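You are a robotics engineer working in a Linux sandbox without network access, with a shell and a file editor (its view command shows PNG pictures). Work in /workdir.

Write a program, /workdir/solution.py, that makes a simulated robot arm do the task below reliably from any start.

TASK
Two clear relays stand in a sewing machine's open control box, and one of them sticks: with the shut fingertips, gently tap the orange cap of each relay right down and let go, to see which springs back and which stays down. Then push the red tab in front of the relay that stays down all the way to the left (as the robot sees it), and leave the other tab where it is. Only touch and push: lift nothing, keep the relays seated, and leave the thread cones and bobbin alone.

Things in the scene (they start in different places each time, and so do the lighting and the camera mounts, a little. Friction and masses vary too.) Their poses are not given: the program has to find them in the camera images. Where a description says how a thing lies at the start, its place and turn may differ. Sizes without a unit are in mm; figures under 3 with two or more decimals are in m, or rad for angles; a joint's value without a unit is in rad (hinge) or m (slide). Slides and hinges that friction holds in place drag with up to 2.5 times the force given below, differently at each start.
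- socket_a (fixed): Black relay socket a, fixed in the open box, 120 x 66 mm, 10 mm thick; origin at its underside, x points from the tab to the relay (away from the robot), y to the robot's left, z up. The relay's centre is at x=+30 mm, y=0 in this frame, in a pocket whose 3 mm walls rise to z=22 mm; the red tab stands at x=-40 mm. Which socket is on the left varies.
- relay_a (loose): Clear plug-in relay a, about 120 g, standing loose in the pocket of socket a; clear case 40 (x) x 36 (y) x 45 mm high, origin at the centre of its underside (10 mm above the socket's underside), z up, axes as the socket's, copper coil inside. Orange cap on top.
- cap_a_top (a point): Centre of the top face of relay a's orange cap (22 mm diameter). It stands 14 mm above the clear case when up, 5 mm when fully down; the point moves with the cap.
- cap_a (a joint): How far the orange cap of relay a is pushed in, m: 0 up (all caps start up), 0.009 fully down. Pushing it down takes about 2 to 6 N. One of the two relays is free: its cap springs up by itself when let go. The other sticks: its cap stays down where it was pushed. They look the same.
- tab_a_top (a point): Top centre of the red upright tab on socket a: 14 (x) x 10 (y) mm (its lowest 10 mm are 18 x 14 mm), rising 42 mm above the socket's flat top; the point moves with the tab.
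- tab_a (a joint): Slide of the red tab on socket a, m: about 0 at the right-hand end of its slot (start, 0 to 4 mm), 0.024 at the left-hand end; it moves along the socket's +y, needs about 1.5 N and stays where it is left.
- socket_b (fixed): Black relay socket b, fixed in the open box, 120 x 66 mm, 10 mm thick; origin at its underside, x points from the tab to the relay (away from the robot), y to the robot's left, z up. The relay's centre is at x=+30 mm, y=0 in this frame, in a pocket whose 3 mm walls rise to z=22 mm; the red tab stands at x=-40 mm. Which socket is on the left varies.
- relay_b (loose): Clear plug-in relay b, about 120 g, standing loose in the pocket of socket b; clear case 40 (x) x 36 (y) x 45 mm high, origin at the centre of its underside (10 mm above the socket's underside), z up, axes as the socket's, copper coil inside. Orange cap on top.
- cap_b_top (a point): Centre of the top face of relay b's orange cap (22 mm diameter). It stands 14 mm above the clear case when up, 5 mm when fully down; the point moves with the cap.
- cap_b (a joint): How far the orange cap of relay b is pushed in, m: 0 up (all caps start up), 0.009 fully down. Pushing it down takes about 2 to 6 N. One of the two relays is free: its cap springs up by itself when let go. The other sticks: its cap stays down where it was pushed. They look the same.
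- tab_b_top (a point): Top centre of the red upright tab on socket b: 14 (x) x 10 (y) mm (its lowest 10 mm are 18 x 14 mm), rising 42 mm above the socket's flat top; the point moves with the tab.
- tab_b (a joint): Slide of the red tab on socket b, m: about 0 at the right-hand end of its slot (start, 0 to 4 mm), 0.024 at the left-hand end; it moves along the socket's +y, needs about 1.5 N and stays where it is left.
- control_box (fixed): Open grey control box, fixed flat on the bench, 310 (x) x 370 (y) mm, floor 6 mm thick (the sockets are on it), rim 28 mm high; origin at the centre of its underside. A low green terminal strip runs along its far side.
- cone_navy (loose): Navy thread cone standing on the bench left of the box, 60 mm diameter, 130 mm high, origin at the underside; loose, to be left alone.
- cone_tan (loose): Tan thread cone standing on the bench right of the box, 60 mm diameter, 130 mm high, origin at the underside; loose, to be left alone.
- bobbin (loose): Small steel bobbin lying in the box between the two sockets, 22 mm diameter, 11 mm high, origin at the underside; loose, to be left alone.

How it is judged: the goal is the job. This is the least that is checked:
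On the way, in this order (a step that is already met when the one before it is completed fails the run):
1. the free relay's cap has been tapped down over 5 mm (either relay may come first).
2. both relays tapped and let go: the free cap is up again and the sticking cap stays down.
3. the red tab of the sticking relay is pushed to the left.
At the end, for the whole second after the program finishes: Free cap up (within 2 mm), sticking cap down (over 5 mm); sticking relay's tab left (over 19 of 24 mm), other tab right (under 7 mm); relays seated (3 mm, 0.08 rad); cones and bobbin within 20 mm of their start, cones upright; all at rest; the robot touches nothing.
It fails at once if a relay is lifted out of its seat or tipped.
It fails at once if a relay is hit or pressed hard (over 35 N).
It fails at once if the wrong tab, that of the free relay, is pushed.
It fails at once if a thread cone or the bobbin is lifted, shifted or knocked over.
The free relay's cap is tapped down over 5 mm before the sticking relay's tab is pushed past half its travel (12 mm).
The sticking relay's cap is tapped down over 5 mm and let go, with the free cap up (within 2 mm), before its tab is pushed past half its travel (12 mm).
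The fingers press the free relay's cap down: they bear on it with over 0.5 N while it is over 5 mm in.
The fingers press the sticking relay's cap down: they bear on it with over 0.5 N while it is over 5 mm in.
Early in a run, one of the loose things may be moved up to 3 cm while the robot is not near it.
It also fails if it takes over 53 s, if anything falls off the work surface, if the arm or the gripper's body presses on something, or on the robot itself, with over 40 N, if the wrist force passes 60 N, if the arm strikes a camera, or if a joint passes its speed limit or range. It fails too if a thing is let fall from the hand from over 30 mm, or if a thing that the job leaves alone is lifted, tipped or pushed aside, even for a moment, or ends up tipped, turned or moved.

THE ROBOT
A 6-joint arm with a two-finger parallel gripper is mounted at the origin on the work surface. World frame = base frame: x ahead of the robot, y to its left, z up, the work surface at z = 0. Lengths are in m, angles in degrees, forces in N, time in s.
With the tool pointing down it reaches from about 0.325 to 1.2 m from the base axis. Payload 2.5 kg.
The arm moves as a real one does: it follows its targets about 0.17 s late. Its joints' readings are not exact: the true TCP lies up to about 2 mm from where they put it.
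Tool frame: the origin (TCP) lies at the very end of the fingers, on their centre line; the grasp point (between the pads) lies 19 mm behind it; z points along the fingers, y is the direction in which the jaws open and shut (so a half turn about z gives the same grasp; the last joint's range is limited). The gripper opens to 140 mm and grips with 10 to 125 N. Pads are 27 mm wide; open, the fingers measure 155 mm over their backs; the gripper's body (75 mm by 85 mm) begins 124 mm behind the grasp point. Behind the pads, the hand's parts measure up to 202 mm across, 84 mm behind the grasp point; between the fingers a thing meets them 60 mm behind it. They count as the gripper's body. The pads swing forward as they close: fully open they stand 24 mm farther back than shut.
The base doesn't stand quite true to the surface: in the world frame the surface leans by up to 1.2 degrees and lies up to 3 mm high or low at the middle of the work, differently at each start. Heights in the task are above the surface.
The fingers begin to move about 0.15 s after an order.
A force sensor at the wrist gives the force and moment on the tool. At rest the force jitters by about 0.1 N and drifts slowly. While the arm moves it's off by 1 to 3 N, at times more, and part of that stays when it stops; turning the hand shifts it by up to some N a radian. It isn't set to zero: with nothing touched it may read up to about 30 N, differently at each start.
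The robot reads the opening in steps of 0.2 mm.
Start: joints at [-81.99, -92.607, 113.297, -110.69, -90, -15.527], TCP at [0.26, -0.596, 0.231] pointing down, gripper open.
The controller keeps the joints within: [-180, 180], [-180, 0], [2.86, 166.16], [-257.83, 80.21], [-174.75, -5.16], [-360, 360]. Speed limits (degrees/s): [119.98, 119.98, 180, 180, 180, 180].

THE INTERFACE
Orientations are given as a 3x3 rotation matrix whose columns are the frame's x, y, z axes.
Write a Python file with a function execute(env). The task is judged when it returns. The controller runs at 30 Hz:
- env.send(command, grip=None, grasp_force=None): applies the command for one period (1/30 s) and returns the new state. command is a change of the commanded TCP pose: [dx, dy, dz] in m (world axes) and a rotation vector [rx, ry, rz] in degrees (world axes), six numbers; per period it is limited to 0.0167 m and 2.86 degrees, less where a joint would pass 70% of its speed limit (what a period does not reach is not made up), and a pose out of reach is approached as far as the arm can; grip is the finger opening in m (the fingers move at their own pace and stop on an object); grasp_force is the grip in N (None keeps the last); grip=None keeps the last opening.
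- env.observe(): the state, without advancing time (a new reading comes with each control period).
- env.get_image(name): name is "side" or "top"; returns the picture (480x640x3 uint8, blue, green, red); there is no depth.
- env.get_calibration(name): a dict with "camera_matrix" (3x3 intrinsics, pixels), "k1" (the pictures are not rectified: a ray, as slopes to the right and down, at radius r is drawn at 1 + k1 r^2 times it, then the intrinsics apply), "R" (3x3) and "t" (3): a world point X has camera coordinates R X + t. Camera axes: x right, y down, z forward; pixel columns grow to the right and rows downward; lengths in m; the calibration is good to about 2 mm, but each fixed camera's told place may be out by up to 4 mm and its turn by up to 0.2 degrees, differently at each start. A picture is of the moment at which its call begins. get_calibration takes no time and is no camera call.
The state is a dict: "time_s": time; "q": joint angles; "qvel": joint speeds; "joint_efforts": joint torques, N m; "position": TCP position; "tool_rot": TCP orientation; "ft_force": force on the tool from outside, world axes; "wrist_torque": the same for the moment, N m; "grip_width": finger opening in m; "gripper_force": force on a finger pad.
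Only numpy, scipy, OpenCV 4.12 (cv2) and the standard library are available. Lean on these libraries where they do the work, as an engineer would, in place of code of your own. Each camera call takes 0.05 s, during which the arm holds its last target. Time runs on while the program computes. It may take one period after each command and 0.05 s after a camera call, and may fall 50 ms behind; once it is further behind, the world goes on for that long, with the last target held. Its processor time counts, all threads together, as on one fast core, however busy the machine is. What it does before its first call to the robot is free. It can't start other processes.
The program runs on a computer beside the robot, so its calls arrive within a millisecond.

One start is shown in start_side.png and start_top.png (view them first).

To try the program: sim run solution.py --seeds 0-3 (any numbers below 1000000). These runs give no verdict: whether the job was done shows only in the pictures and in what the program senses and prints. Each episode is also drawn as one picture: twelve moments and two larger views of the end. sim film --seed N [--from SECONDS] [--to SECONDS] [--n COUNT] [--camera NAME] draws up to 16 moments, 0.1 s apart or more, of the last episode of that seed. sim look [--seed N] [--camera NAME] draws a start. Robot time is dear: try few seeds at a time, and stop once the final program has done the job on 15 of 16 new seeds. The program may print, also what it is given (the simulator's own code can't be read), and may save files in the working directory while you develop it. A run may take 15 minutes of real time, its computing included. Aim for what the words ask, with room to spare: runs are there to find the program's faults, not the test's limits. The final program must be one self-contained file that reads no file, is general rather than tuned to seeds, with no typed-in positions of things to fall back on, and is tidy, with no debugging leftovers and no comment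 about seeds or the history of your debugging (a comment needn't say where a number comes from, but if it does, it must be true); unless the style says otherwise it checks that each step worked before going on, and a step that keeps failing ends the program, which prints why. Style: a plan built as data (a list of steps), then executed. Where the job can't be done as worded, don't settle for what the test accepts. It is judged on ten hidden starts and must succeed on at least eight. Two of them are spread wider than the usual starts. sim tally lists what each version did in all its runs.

View /workdir/start_side.png

View /workdir/start_top.png

```bash
cd /workdir; ls -la; sim --help; sim run --help; sim look --help; sim film --help; nproc
```

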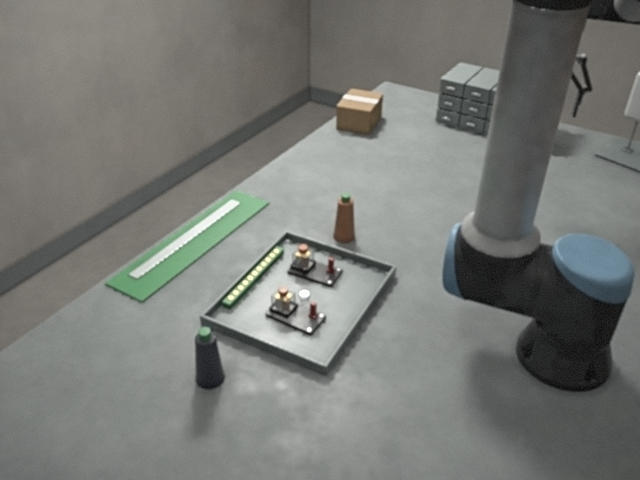

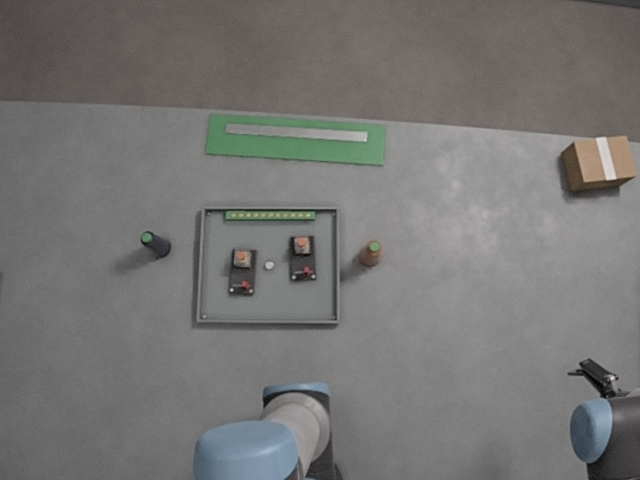

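```text
total 764
drwxr-xr-x  3 agent agent   4096 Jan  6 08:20 .
drwxr-xr-x 23 root  root    4096 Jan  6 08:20 ..
drwxr-xr-x  2 agent agent   4096 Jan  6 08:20 pics
-rw-r--r--  1 agent agent 387641 Jan  1  1970 start_side.png
-rw-r--r--  1 agent agent 378405 Jan  1  1970 start_top.png
usage: sim [-h] {run,look,film,tally} ...

positional arguments:
  {run,look,film,tally}

options:
  -h, --help            show this help message and exit
usage: sim run [-h] [--seeds SEEDS] [--film] program

positional arguments:
  program

options:
  -h, --help     show this help message and exit
  --seeds SEEDS
  --film
usage: sim look [-h] [--seed SEED] [--camera CAMERA]

options:
  -h, --help       show this help message and exit
  --seed SEED
  --camera CAMERA
usage: sim film [-h] [--seed SEED] [--from START] [--to STOP] [--n N]
                [--camera CAMERA]

options:
  -h, --help       show this help message and exit
  --seed SEED
  --from START
  --to STOP
  --n N
  --camera CAMERA
4
```

```bash
cd /workdir; mkdir -p data; cat > probe.py <<'E'
import numpy as np, cv2, pickle, time, glob
def execute(env):
    n=len(glob.glob('data/p*.pkl'))
    d={'cal':{c:env.get_calibration(c) for c in('side','top')},'s':env.observe()}
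    d['im']={c:[env.get_image(c) for _ in range(6)] for c in('side','top')}
    pickle.dump(d,open('data/p%d_%d.pkl'%(n,int(abs(d['cal']['top']['t'][0])*1e6)),'wb'))
    np.set_printoptions(precision=4,suppress=True)
    for c,k in d['cal'].items(): print(c,k['camera_matrix'].ravel(),k['k1'],-np.array(k['R']).T@k['t'],np.array(k['R'])[2])
    print(d['s'])
E
time sim run probe.py --seeds 0-5; ls data pics; sim tally
```

```text
seed 0: ran (1.9 s)
  peaks (forces smoothed over 0.04 s; joint_speed as a share of its limit): {'wrist_N': 0.03, 'joint_speed': 0.0}
  printed:
    side [633.5138   0.     320.738    0.     633.5138 236.7711   0.       0.
       1.    ] 0.01813895969473351 [-0.0528  1.0404  0.9541] [ 0.422  -0.6953 -0.5818]
    top [541.3258   0.     317.0458   0.     541.3258 247.3781   0.       0.
       1.    ] -0.11466820004062185 [ 0.3126 -0.0258  1.4114] [ 0.1999  0.0085 -0.9798]
    {'time_s': 0.0, 'q': array([ -81.9914,  -92.6078,  113.2989, -110.6893,  -90.0003,  -15.5303]), 'qvel': array([ 0.0624, -0.0322, -0.0938, -0.0399, -0.0634,  0.0024]), 'joint_efforts': array([ -0.39  , -39.219 , -44.8985,  -4.3084,  -0.0156,   0.0085]), 'position': array([ 0.2596, -0.5959,  0.2312]), 'tool_rot': array([[ 0.3994, -0.9168, -0.    ],
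           [-0.9168, -0.3994,  0.    ],
           [-0.    , -0.    , -1.    ]]), 'ft_force': array([  3.8982,   7.5762, -12.6955]), 'wrist_torque': array([ 0.2432, -0.0141,  0.0671]), 'gripper_force': 0.0, 'grip_width': 0.13991900000000002}
seed 1: ran (1.9 s)
  peaks (forces smoothed over 0.04 s; joint_speed as a share of its limit): {'wrist_N': 0.04, 'joint_speed': 0.0}
  printed:
    side [633.5138   0.     320.738    0.     633.5138 236.7711   0.       0.
       1.    ] 0.01813895969473351 [-0.0377  1.0665  0.9628] [ 0.4088 -0.7002 -0.5853]
    top [541.3258   0.     317.0458   0.     541.3258 247.3781   0.       0.
       1.    ] -0.11466820004062185 [0.3209 0.0013 1.4358] [ 0.1904 -0.001  -0.9817]
    {'time_s': 0.0, 'q': array([ -81.99  ,  -92.6065,  113.2969, -110.6907,  -89.9998,  -15.5264]), 'qvel': array([-0.0481,  0.011 , -0.0692, -0.0269,  0.0906,  0.1018]), 'joint_efforts': array([  0.6565, -40.0286, -44.7129,  -4.2818,   0.0492,   0.0195]), 'position': array([ 0.2596, -0.5959,  0.2312]), 'tool_rot': array([[ 0.3993, -0.9168,  0.    ],
           [-0.9168, -0.3993, -0.    ],
           [ 0.    , -0.    , -1.    ]]), 'ft_force': array([ 1.1514, -7.1628, -3.2721]), 'wrist_torque': array([0.0253, 0.0056, 0.0082]), 'gripper_force': 0.0, 'grip_width': 0.13991900000000002}
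seed 2: ran (1.9 s)
  peaks (forces smoothed over 0.04 s; joint_speed as a share of its limit): {'wrist_N': 0.03, 'joint_speed': 0.0}
  printed:
    side [633.5138   0.     320.738    0.     633.5138 236.7711   0.       0.
       1.    ] 0.01813895969473351 [-0.0613  1.0546  0.9871] [ 0.4251 -0.6884 -0.5877]
    top [541.3258   0.     317.0458   0.     541.3258 247.3781   0.       0.
       1.    ] -0.11466820004062185 [ 0.3018 -0.0022  1.4331] [ 0.2062 -0.0075 -0.9785]
    {'time_s': 0.0, 'q': array([ -81.9881,  -92.6065,  113.2979, -110.6894,  -90.0014,  -15.5253]), 'qvel': array([-0.0307, -0.0413,  0.0394,  0.0571,  0.0292, -0.0734]), 'joint_efforts': array([ -0.6277, -39.0897, -44.9386,  -4.314 ,  -0.0235,  -0.015 ]), 'position': array([ 0.2596, -0.5959,  0.2312]), 'tool_rot': array([[ 0.3993, -0.9168, -0.    ],
           [-0.9168, -0.3993,  0.    ],
           [-0.    ,  0.    , -1.    ]]), 'ft_force': array([ -0.2907,  -2.7787, -10.879 ]), 'wrist_torque': array([ 0.0731, -0.1597,  0.04  ]), 'gripper_force': 0.0, 'grip_width': 0.13991900000000002}
seed 3: ran (1.9 s)
  peaks (forces smoothed over 0.04 s; joint_speed as a share of its limit): {'wrist_N': 0.03, 'joint_speed': 0.0}
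  printed:
    side [633.5138   0.     320.738    0.     633.5138 236.7711   0.       0.
       1.    ] 0.01813895969473351 [-0.0921  1.0675  0.93  ] [ 0.4341 -0.7119 -0.552 ]
    top [541.3258   0.     317.0458   0.     541.3258 247.3781   0.       0.
       1.    ] -0.11466820004062185 [ 0.2916 -0.0075  1.4281] [ 0.1975  0.0147 -0.9802]
    {'time_s': 0.0, 'q': array([ -81.9895,  -92.6067,  113.2964, -110.6896,  -89.9979,  -15.5272]), 'qvel': array([-0.0437,  0.0613,  0.0009,  0.0681,  0.0105, -0.0758]), 'joint_efforts': array([ -0.9045, -39.9461, -44.7542,  -4.2651,  -0.0491,  -0.0031]), 'position': array([ 0.2596, -0.5959,  0.2312]), 'tool_rot': array([[ 0.3994, -0.9168,  0.    ],
           [-0.9168, -0.3994,  0.    ],
           [ 0.    , -0.    , -1.    ]]), 'ft_force': array([ 3.5578, -0.0468,  0.2688]), 'wrist_torque': array([-0.009 , -0.0449,  0.0335]), 'gripper_force': 0.0, 'grip_width': 0.13991900000000002}
seed 4: ran (1.9 s)
  peaks (forces smoothed over 0.04 s; joint_speed as a share of its limit): {'wrist_N': 0.04, 'joint_speed': 0.0}
  printed:
    side [633.5138   0.     320.738    0.     633.5138 236.7711   0.       0.
       1.    ] 0.01813895969473351 [-0.0264  1.0425  0.9747] [ 0.3927 -0.7036 -0.5922]
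    top [541.3258   0.     317.0458   0.     541.3258 247.3781   0.       0.
       1.    ] -0.11466820004062185 [ 0.3147 -0.008   1.4419] [ 0.1959  0.0092 -0.9806]
    {'time_s': 0.0, 'q': array([ -81.9897,  -92.6064,  113.2975, -110.6884,  -89.9996,  -15.5273]), 'qvel': array([ 0.0008,  0.0279, -0.0176, -0.0485, -0.0077,  0.0222]), 'joint_efforts': array([  0.5786, -40.3116, -44.6775,  -4.27  ,  -0.0009,  -0.0114]), 'position': array([ 0.2596, -0.5959,  0.2312]), 'tool_rot': array([[ 0.3994, -0.9168,  0.    ],
           [-0.9168, -0.3994,  0.    ],
           [-0.    , -0.    , -1.    ]]), 'ft_force': array([-8.8177, -0.7079, -2.6842]), 'wrist_torque': array([-0.0363,  0.239 ,  0.0689]), 'gripper_force': 0.0, 'grip_width': 0.13991900000000002}
seed 5: ran (1.9 s)
  peaks (forces smoothed over 0.04 s; joint_speed as a share of its limit): {'wrist_N': 0.03, 'joint_speed': 0.0}
  printed:
    side [633.5138   0.     320.738    0.     633.5138 236.7711   0.       0.
       1.    ] 0.01813895969473351 [-0.0691  1.0458  0.9756] [ 0.4264 -0.6941 -0.58  ]
    top [541.3258   0.     317.0458   0.     541.3258 247.3781   0.       0.
       1.    ] -0.11466820004062185 [ 0.3066 -0.0122  1.4221] [ 0.1962  0.001  -0.9806]
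    {'time_s': 0.0, 'q': array([ -81.9894,  -92.608 ,  113.2971, -110.6918,  -89.9993,  -15.5291]), 'qvel': array([ 0.027 ,  0.0978, -0.0492, -0.0953,  0.0182,  0.005 ]), 'joint_efforts': array([ -0.6288, -38.8366, -45.0275,  -4.3047,  -0.04  ,   0.0098]), 'position': array([ 0.2596, -0.5959,  0.2312]), 'tool_rot': array([[ 0.3994, -0.9168,  0.    ],
           [-0.9168, -0.3994, -0.    ],
           [ 0.    ,  0.    , -1.    ]]), 'ft_force': array([ 1.7686, -8.9238, -1.7323]), 'wrist_torque': array([-0.618 , -0.0755, -0.25  ]), 'gripper_force': 0.0, 'grip_width': 0.13991900000000002}
6 run
data:
p0_22543.pkl
p0_40830.pkl
p0_431.pkl
p0_514.pkl
p4_2133.pkl
p4_42537.pkl

pics:
version 1, probe.py: 6 runs, on seeds 0-5; peak wrist force 0 N, highest fall 0 mm, largest shift of a thing to be left alone 0 mm
The program as it stands hasn't run.

real	0m22.660s
user	0m0.068s
sys	0m0.041s
```

```bash
cd /workdir; cat > view.py <<'E'
import pickle,glob,numpy as np,cv2
def proj(k,X):
    c=np.array(k['R'])@X+k['t'];r=c[:2]/c[2];r=r*(1+k['k1']*r@r);K=k['camera_matrix'];return np.array([K[0][0]*r[0]+K[0][2],K[1][1]*r[1]+K[1][2]])
for cam in('top','side'):
  T=[]
  for f in sorted(glob.glob('data/p*.pkl')):
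    d=pickle.load(open(f,'rb'));im=np.mean(d['im'][cam],0).astype(np.uint8)
    u,v=proj(d['cal'][cam],np.array([.58,.08,.04])).astype(int)
    T.append(cv2.resize(im[v-80:v+80,u-100:u+100],None,fx=3,fy=3,interpolation=cv2.INTER_CUBIC))
  cv2.imwrite(cam+'_v.png',np.vstack([np.hstack(T[:3]),np.hstack(T[3:6])]))
print(np.std(np.array(d['im']['top'],float),0).mean())
E
python3 view.py
```

View /workdir/top_v.png

View /workdir/side_v.png

```text
1.7526418069315701
```

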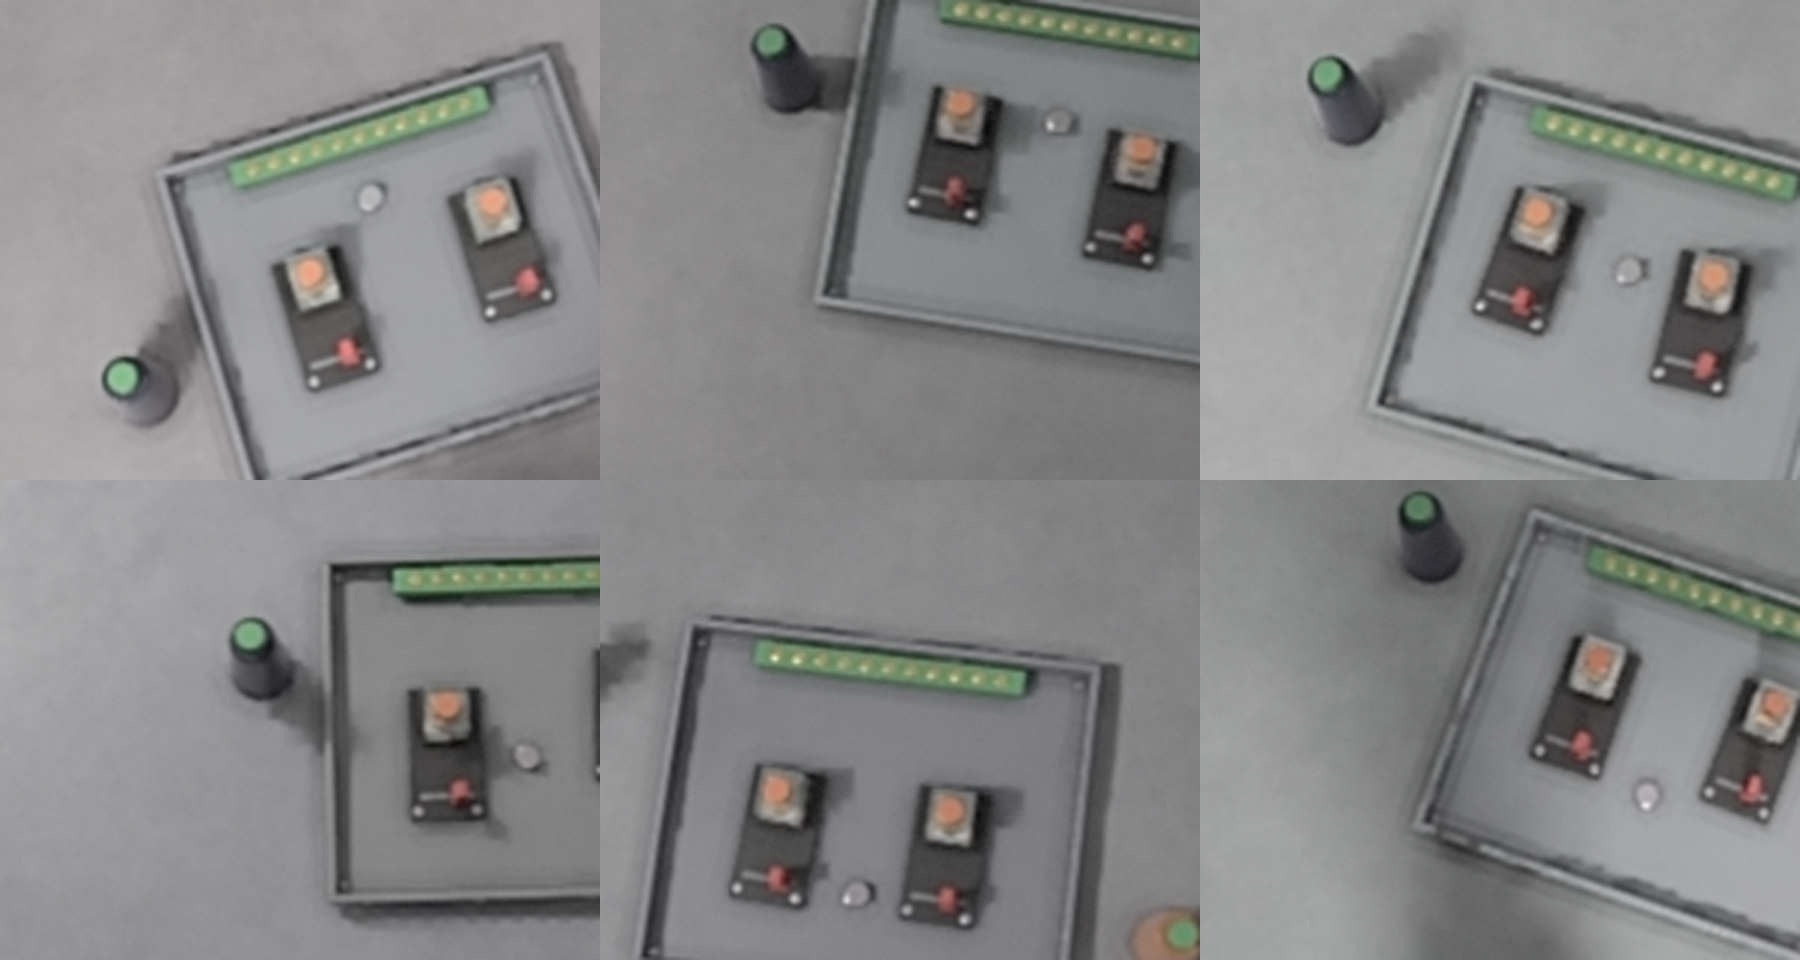

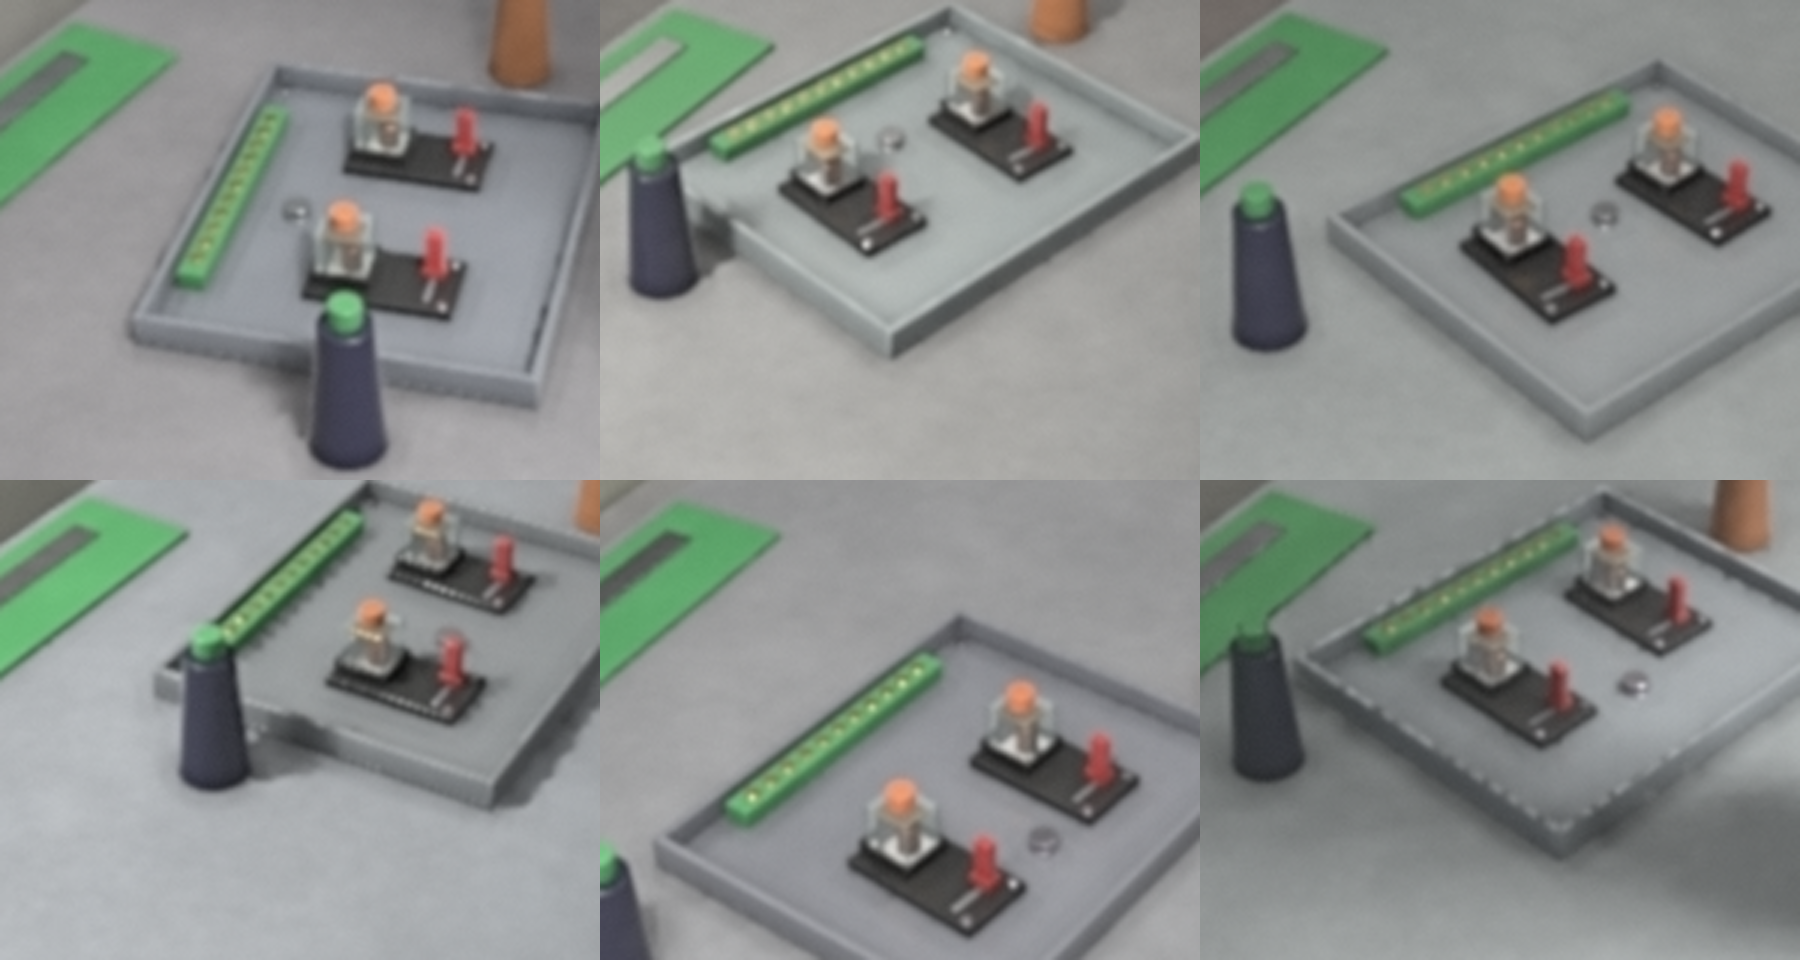

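```bash
cd /workdir; cat > col.py <<'E'
import pickle,glob,numpy as np,cv2
from scipy import ndimage as nd
rows=[]
for f in sorted(glob.glob('data/p*.pkl')):
  d=pickle.load(open(f,'rb'));print(f);row=[]
  for cam in('top','side'):
    im=np.mean(d['im'][cam][:3],0).astype(np.float32)
    lab=cv2.cvtColor(im/255,cv2.COLOR_BGR2Lab)
    a=lab[...,1]-np.median(lab[...,1]);b=lab[...,2]-np.median(lab[...,2])
    l,n=nd.label(a>15)
    for i in range(1,n+1):
        m=l==i
        if m.sum()<8: continue
        core=m&(a>0.8*a[m].max())
        c=np.round(nd.center_of_mass(m))
        print(' ',cam,m.sum(),c,'L%.0f a%.0f b%.0f h%.0f'%(lab[...,0][core].mean(),a[core].mean(),b[core].mean(),np.degrees(np.arctan2(b[core].mean(),a[core].mean()))))
        if m.sum()<200: cc=c.astype(int)
    v,u=cc; s=np.s_[v-40:v+20,u-45:u+25]
    row+=[im[s],np.dstack([np.clip(a[s]*5,0,255)]*3),np.dstack([np.clip(b[s]*5,0,255)]*3)]
  rows.append(np.hstack(row))
cv2.imwrite('c.png',cv2.resize(np.vstack(rows[:4]),None,fx=4.5,fy=4.5,interpolation=0))
E
python3 col.py
```

View /workdir/c.png

```text
data/p0_22543.pkl
  top 30 [239. 350.] L73 a19 b24 h52
  top 28 [263. 289.] L74 a20 b25 h52
  top 45 [265. 361.] L60 a27 b12 h24
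  top 54 [289. 302.] L63 a30 b14 h25
  side 45 [217. 332.] L69 a21 b29 h54
  side 118 [229. 360.] L43 a34 b16 h26
  side 53 [257. 319.] L69 a20 b28 h54
  side 142 [270. 350.] L47 a37 b18 h26
data/p0_40830.pkl
  top 15 [210. 302.] L59 a16 b22 h54
  top 15 [225. 362.] L57 a17 b22 h53
  top 23 [239. 300.] L39 a19 b8 h24
  top 26 [254. 360.] L41 a19 b8 h23
  side 370 [186. 358.] L56 a18 b26 h55
  side 30 [213. 331.] L67 a19 b27 h55
  side 99 [233. 351.] L42 a31 b13 h23
  side 36 [235. 281.] L69 a19 b27 h55
  side 109 [257. 301.] L43 a32 b14 h23
data/p0_431.pkl
  top 29 [242. 292.] L68 a19 b25 h52
  top 29 [264. 351.] L67 a19 b24 h52
  top 54 [272. 287.] L46 a27 b12 h23
  top 52 [293. 348.] L54 a27 b11 h23
  side 412 [212. 426.] L50 a17 b24 h55
  side 46 [228. 356.] L63 a21 b27 h52
  side 130 [250. 380.] L38 a33 b15 h24
  side 46 [251. 305.] L63 a21 b29 h53
  side 142 [275. 326.] L38 a33 b15 h24
data/p0_514.pkl
  top 19 [224. 404.] L59 a17 b23 h53
  top 20 [238. 339.] L60 a17 b24 h53
  top 40 [253. 405.] L45 a23 b11 h26
  top 27 [266. 344.] L45 a21 b10 h26
  side 222 [191. 395.] L53 a16 b26 h58
  side 28 [202. 338.] L64 a19 b26 h53
  side 96 [219. 362.] L43 a29 b14 h26
  side 36 [236. 318.] L63 a20 b27 h53
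  side 106 [253. 345.] L42 a30 b15 h26
data/p4_2133.pkl
  top 31 [272. 241.] L63 a20 b23 h49
  top 31 [279. 298.] L60 a19 b22 h49
  top 40 [302. 241.] L43 a24 b11 h25
  top 34 [308. 298.] L46 a23 b11 h25
  side 450 [247. 415.] L53 a17 b27 h58
  side 67 [266. 341.] L66 a25 b29 h49
  side 143 [287. 367.] L43 a34 b16 h26
  side 75 [299. 301.] L68 a24 b29 h51
  side 156 [322. 329.] L43 a35 b17 h26
data/p4_42537.pkl
  top 29 [229. 320.] L56 a19 b20 h47
  top 30 [244. 379.] L61 a19 b20 h47
  top 47 [258. 315.] L50 a25 b11 h24
  top 47 [273. 372.] L53 a25 b11 h23
  side 25 [202. 377.] L53 a15 b21 h54
  side 30 [209. 330.] L56 a19 b20 h46
  side 74 [230. 352.] L40 a23 b9 h22
  side 29 [237. 289.] L53 a19 b20 h46
  side 75 [258. 313.] L35 a20 b8 h22
[ WARN:0@1.281] global loadsave.cpp:1063 imwrite_ Unsupported depth image for selected encoder is fallbacked to CV_8U.
```

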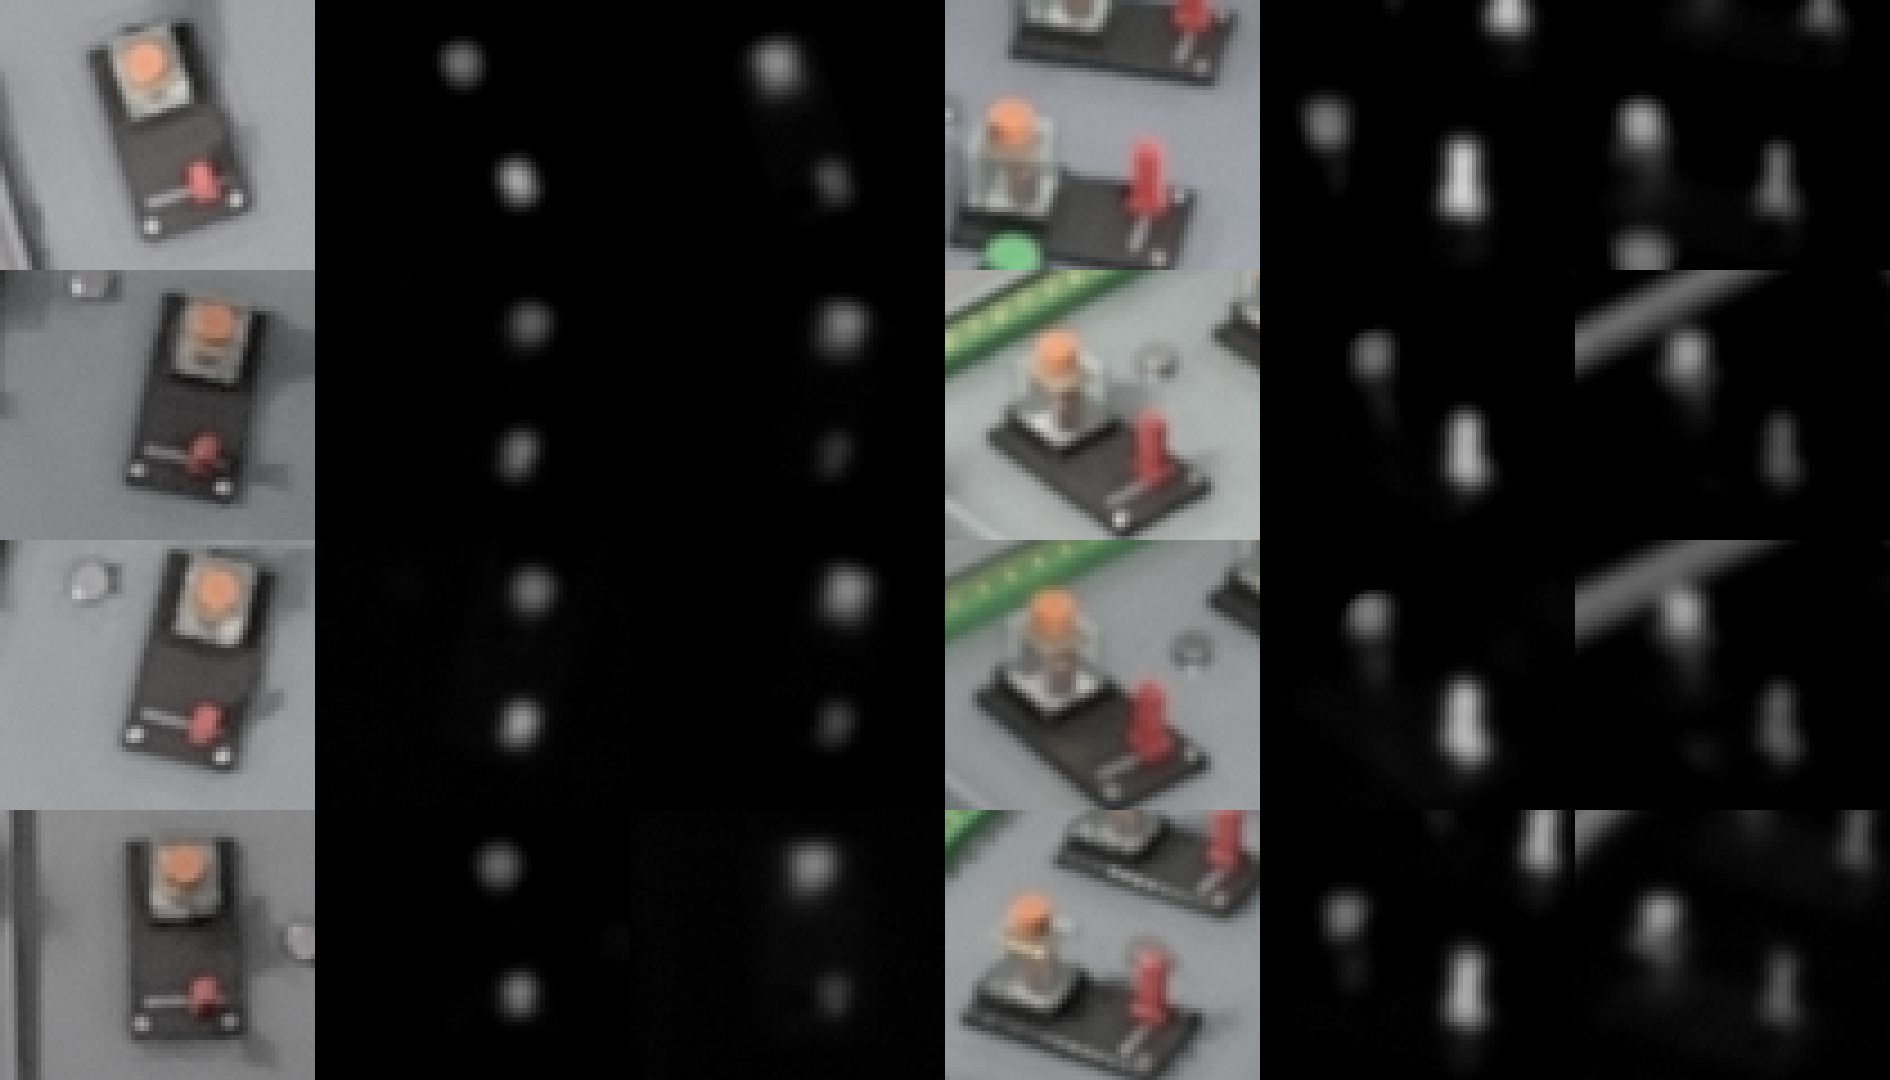

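```bash
cd /workdir; cat > vis.py <<'E'
from dataclasses import dataclass
from itertools import combinations, product
import cv2
import numpy as np
from scipy import ndimage
from scipy.optimize import least_squares
from scipy.spatial.transform import Rotation

UP = np.array([0.0, 0.0, 1.0])
CAP_MID=0.070
TAB_MID=0.036
class Camera:
    def __init__(self, env, name):
        cal = env.get_calibration(name)
        self.env, self.name = env, name
        self.K = np.array(cal["camera_matrix"], float)
        self.dist = np.array([cal["k1"], 0.0, 0.0, 0.0])
        self.R, self.t = np.array(cal["R"], float), np.array(cal["t"], float)
        self.centre = -self.R.T @ self.t

    def project(self, point):
        rvec = cv2.Rodrigues(self.R)[0]
        return cv2.projectPoints(np.reshape(point, (1, 3)), rvec, self.t, self.K, self.dist)[0].ravel()

    def on_level(self, pixel, z):
        slopes = cv2.undistortPoints(np.reshape(pixel, (1, 1, 2)), self.K, self.dist).ravel()
        ray = self.R.T @ np.append(slopes, 1.0)
        return self.centre + ray * (z - self.centre[2]) / ray[2]

    def blobs(self, frames=3):
        image = np.mean([self.env.get_image(self.name) for _ in range(frames)], axis=0, dtype=np.float32)
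        lab = cv2.cvtColor(image / 255, cv2.COLOR_BGR2Lab)
        a, b = (lab[..., i] - np.median(lab[::8, ::8, i]) for i in (1, 2))
        labels, _ = ndimage.label(a > 8)
        found = {"cap": [], "tab": []}
        for i, box in enumerate(ndimage.find_objects(labels), 1):
            redness = np.where(labels[box] == i, a[box], 0)
            weight = np.clip(redness - max(8,0.5 * redness.max()), 0, None)
            area=np.count_nonzero(weight)
            if not 8 <= area <= 300: continue
            hue = np.degrees(np.arctan2(np.sum(weight * b[box]), np.sum(weight * a[box])))
            row, col = ndimage.center_of_mass(weight)
            if 5<hue<70: found["tab" if hue < 37 else "cap"].append(np.array([col + box[1].start, row + box[0].start,]))
        return found
E
cat > t.py <<'E'
from vis import *
import pickle,glob
np.set_printoptions(precision=1,suppress=True)
class Env:
    def __init__(s,d): s.d=d;s.i=0
    def get_calibration(s,n): return s.d['cal'][n]
    def get_image(s,n): s.i+=1; return s.d['im'][n][s.i%6]
for f in sorted(glob.glob('data/p*.pkl')):
    e=Env(pickle.load(open(f,'rb')));T,S=Camera(e,'top'),Camera(e,'side');bt,bs=T.blobs(),S.blobs()
    print(f,{k:len(v) for k,v in bt.items()},{k:len(v) for k,v in bs.items()})
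    for t in bt['tab']:
        tp=T.on_level(t,TAB_MID); c=min(bt['cap'],key=lambda c:np.linalg.norm(T.on_level(c,CAP_MID)-tp)); cp=T.on_level(c,CAP_MID)
        out=[]
        for k,px,p in(('cap',c,cp),('tab',t,tp)):
            q=min(bs[k],key=lambda q:np.linalg.norm(q-S.project(p)))
            r=least_squares(lambda X:np.r_[T.project(X)-px,S.project(X)-q],p)
            out+=[(r.x-p)*1e3,r.fun]
        d=(cp-tp)[:2]
        print('  ',cp*1e3,'%.1f %.1f'%(np.linalg.norm(d)*1e3,np.degrees(np.arctan2(d[1],d[0]))),*out)
E
python3 t.py
```

```text
data/p0_22543.pkl {'cap': 3, 'tab': 2} {'cap': 4, 'tab': 2}
   [604.8 -85.6  70. ] 70.7 24.1 [-1.5 -0.3  2. ] [ 0.2  0.4 -0.4 -0.1] [-1.4 -0.1  3. ] [ 0.2  0.4 -0.4 -0.1]
   [549.2  72.9  70. ] 70.8 23.8 [-1.6 -0.6  2.6] [ 0.2  0.4 -0.4 -0.1] [-1.3 -0.4  5.5] [ 0.1  0.2 -0.2 -0. ]
data/p0_40830.pkl {'cap': 3, 'tab': 2} {'cap': 2, 'tab': 2}
   [691.5  18.1  70. ] 69.9 -10.0 [ 3.   0.6 -6.8] [-0.2 -0.4  0.4  0.1] [ 2.8  0.9 -4.5] [-0.3 -0.6  0.6  0.2]
   [ 636.3 -135.    70. ] 69.4 -9.3 [ 3.7 -0.2 -8.7] [-0.3 -0.6  0.6  0.1] [ 3.4  0.  -7.9] [-0.3 -0.7  0.7  0.1]
data/p0_431.pkl {'cap': 3, 'tab': 2} {'cap': 3, 'tab': 2}
   [600.7  48.7  70. ] 71.4 -12.7 [-2.9 -1.5 -5.2] [ 0.7  1.5 -1.5 -0.4] [-2.7 -1.1 -3.4] [ 0.5  1.2 -1.2 -0.3]
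   [542.3 -98.1  70. ] 70.5 -6.1 [-2.  -1.5 -6.3] [ 0.5  1.2 -1.2 -0.3] [-2.5 -1.4 -5.5] [ 0.5  1.2 -1.2 -0.2]
data/p0_514.pkl {'cap': 3, 'tab': 2} {'cap': 2, 'tab': 2}
   [ 630.4 -209.8   70. ] 69.4 7.1 [ 0.4 -0.1 -1. ] [-0.  -0.   0.1  0. ] [ 0.3 -0.1 -0.7] [-0.  -0.   0.1  0. ]
   [591.5 -43.9  70. ] 69.6 11.5 [ 0.5  0.  -1.3] [-0.  -0.1  0.1  0. ] [ 0.4 -0.1 -2.1] [-0. -0.  0.  0.]
data/p4_2133.pkl {'cap': 3, 'tab': 2} {'cap': 2, 'tab': 2}
   [516.7 183.5  70. ] 71.6 -2.4 [0.3 0.1 0.2] [-0.1 -0.1  0.1  0. ] [0.8 0.1 2.2] [-0.2 -0.4  0.4  0.1]
   [496.7  37.5  70. ] 70.9 -3.1 [ 1.   0.4 -2.4] [-0.1 -0.3  0.2  0. ] [ 1.2  0.5 -0.7] [-0.2 -0.4  0.4  0.1]
data/p4_42537.pkl {'cap': 3, 'tab': 2} {'cap': 3, 'tab': 2}
   [637.    0.3  70. ] 70.5 -7.0 [ 3.   0.8 -4.3] [-0.3 -0.8  0.7  0.2] [ 2.3  0.7 -2.8] [-0.2 -0.7  0.6  0.1]
   [ 609.7 -155.3   70. ] 70.9 -9.8 [ 3.   0.5 -3.5] [-0.3 -0.9  0.9  0.2] [ 2.2  0.4 -2.5] [-0.2 -0.7  0.7  0.1]
```

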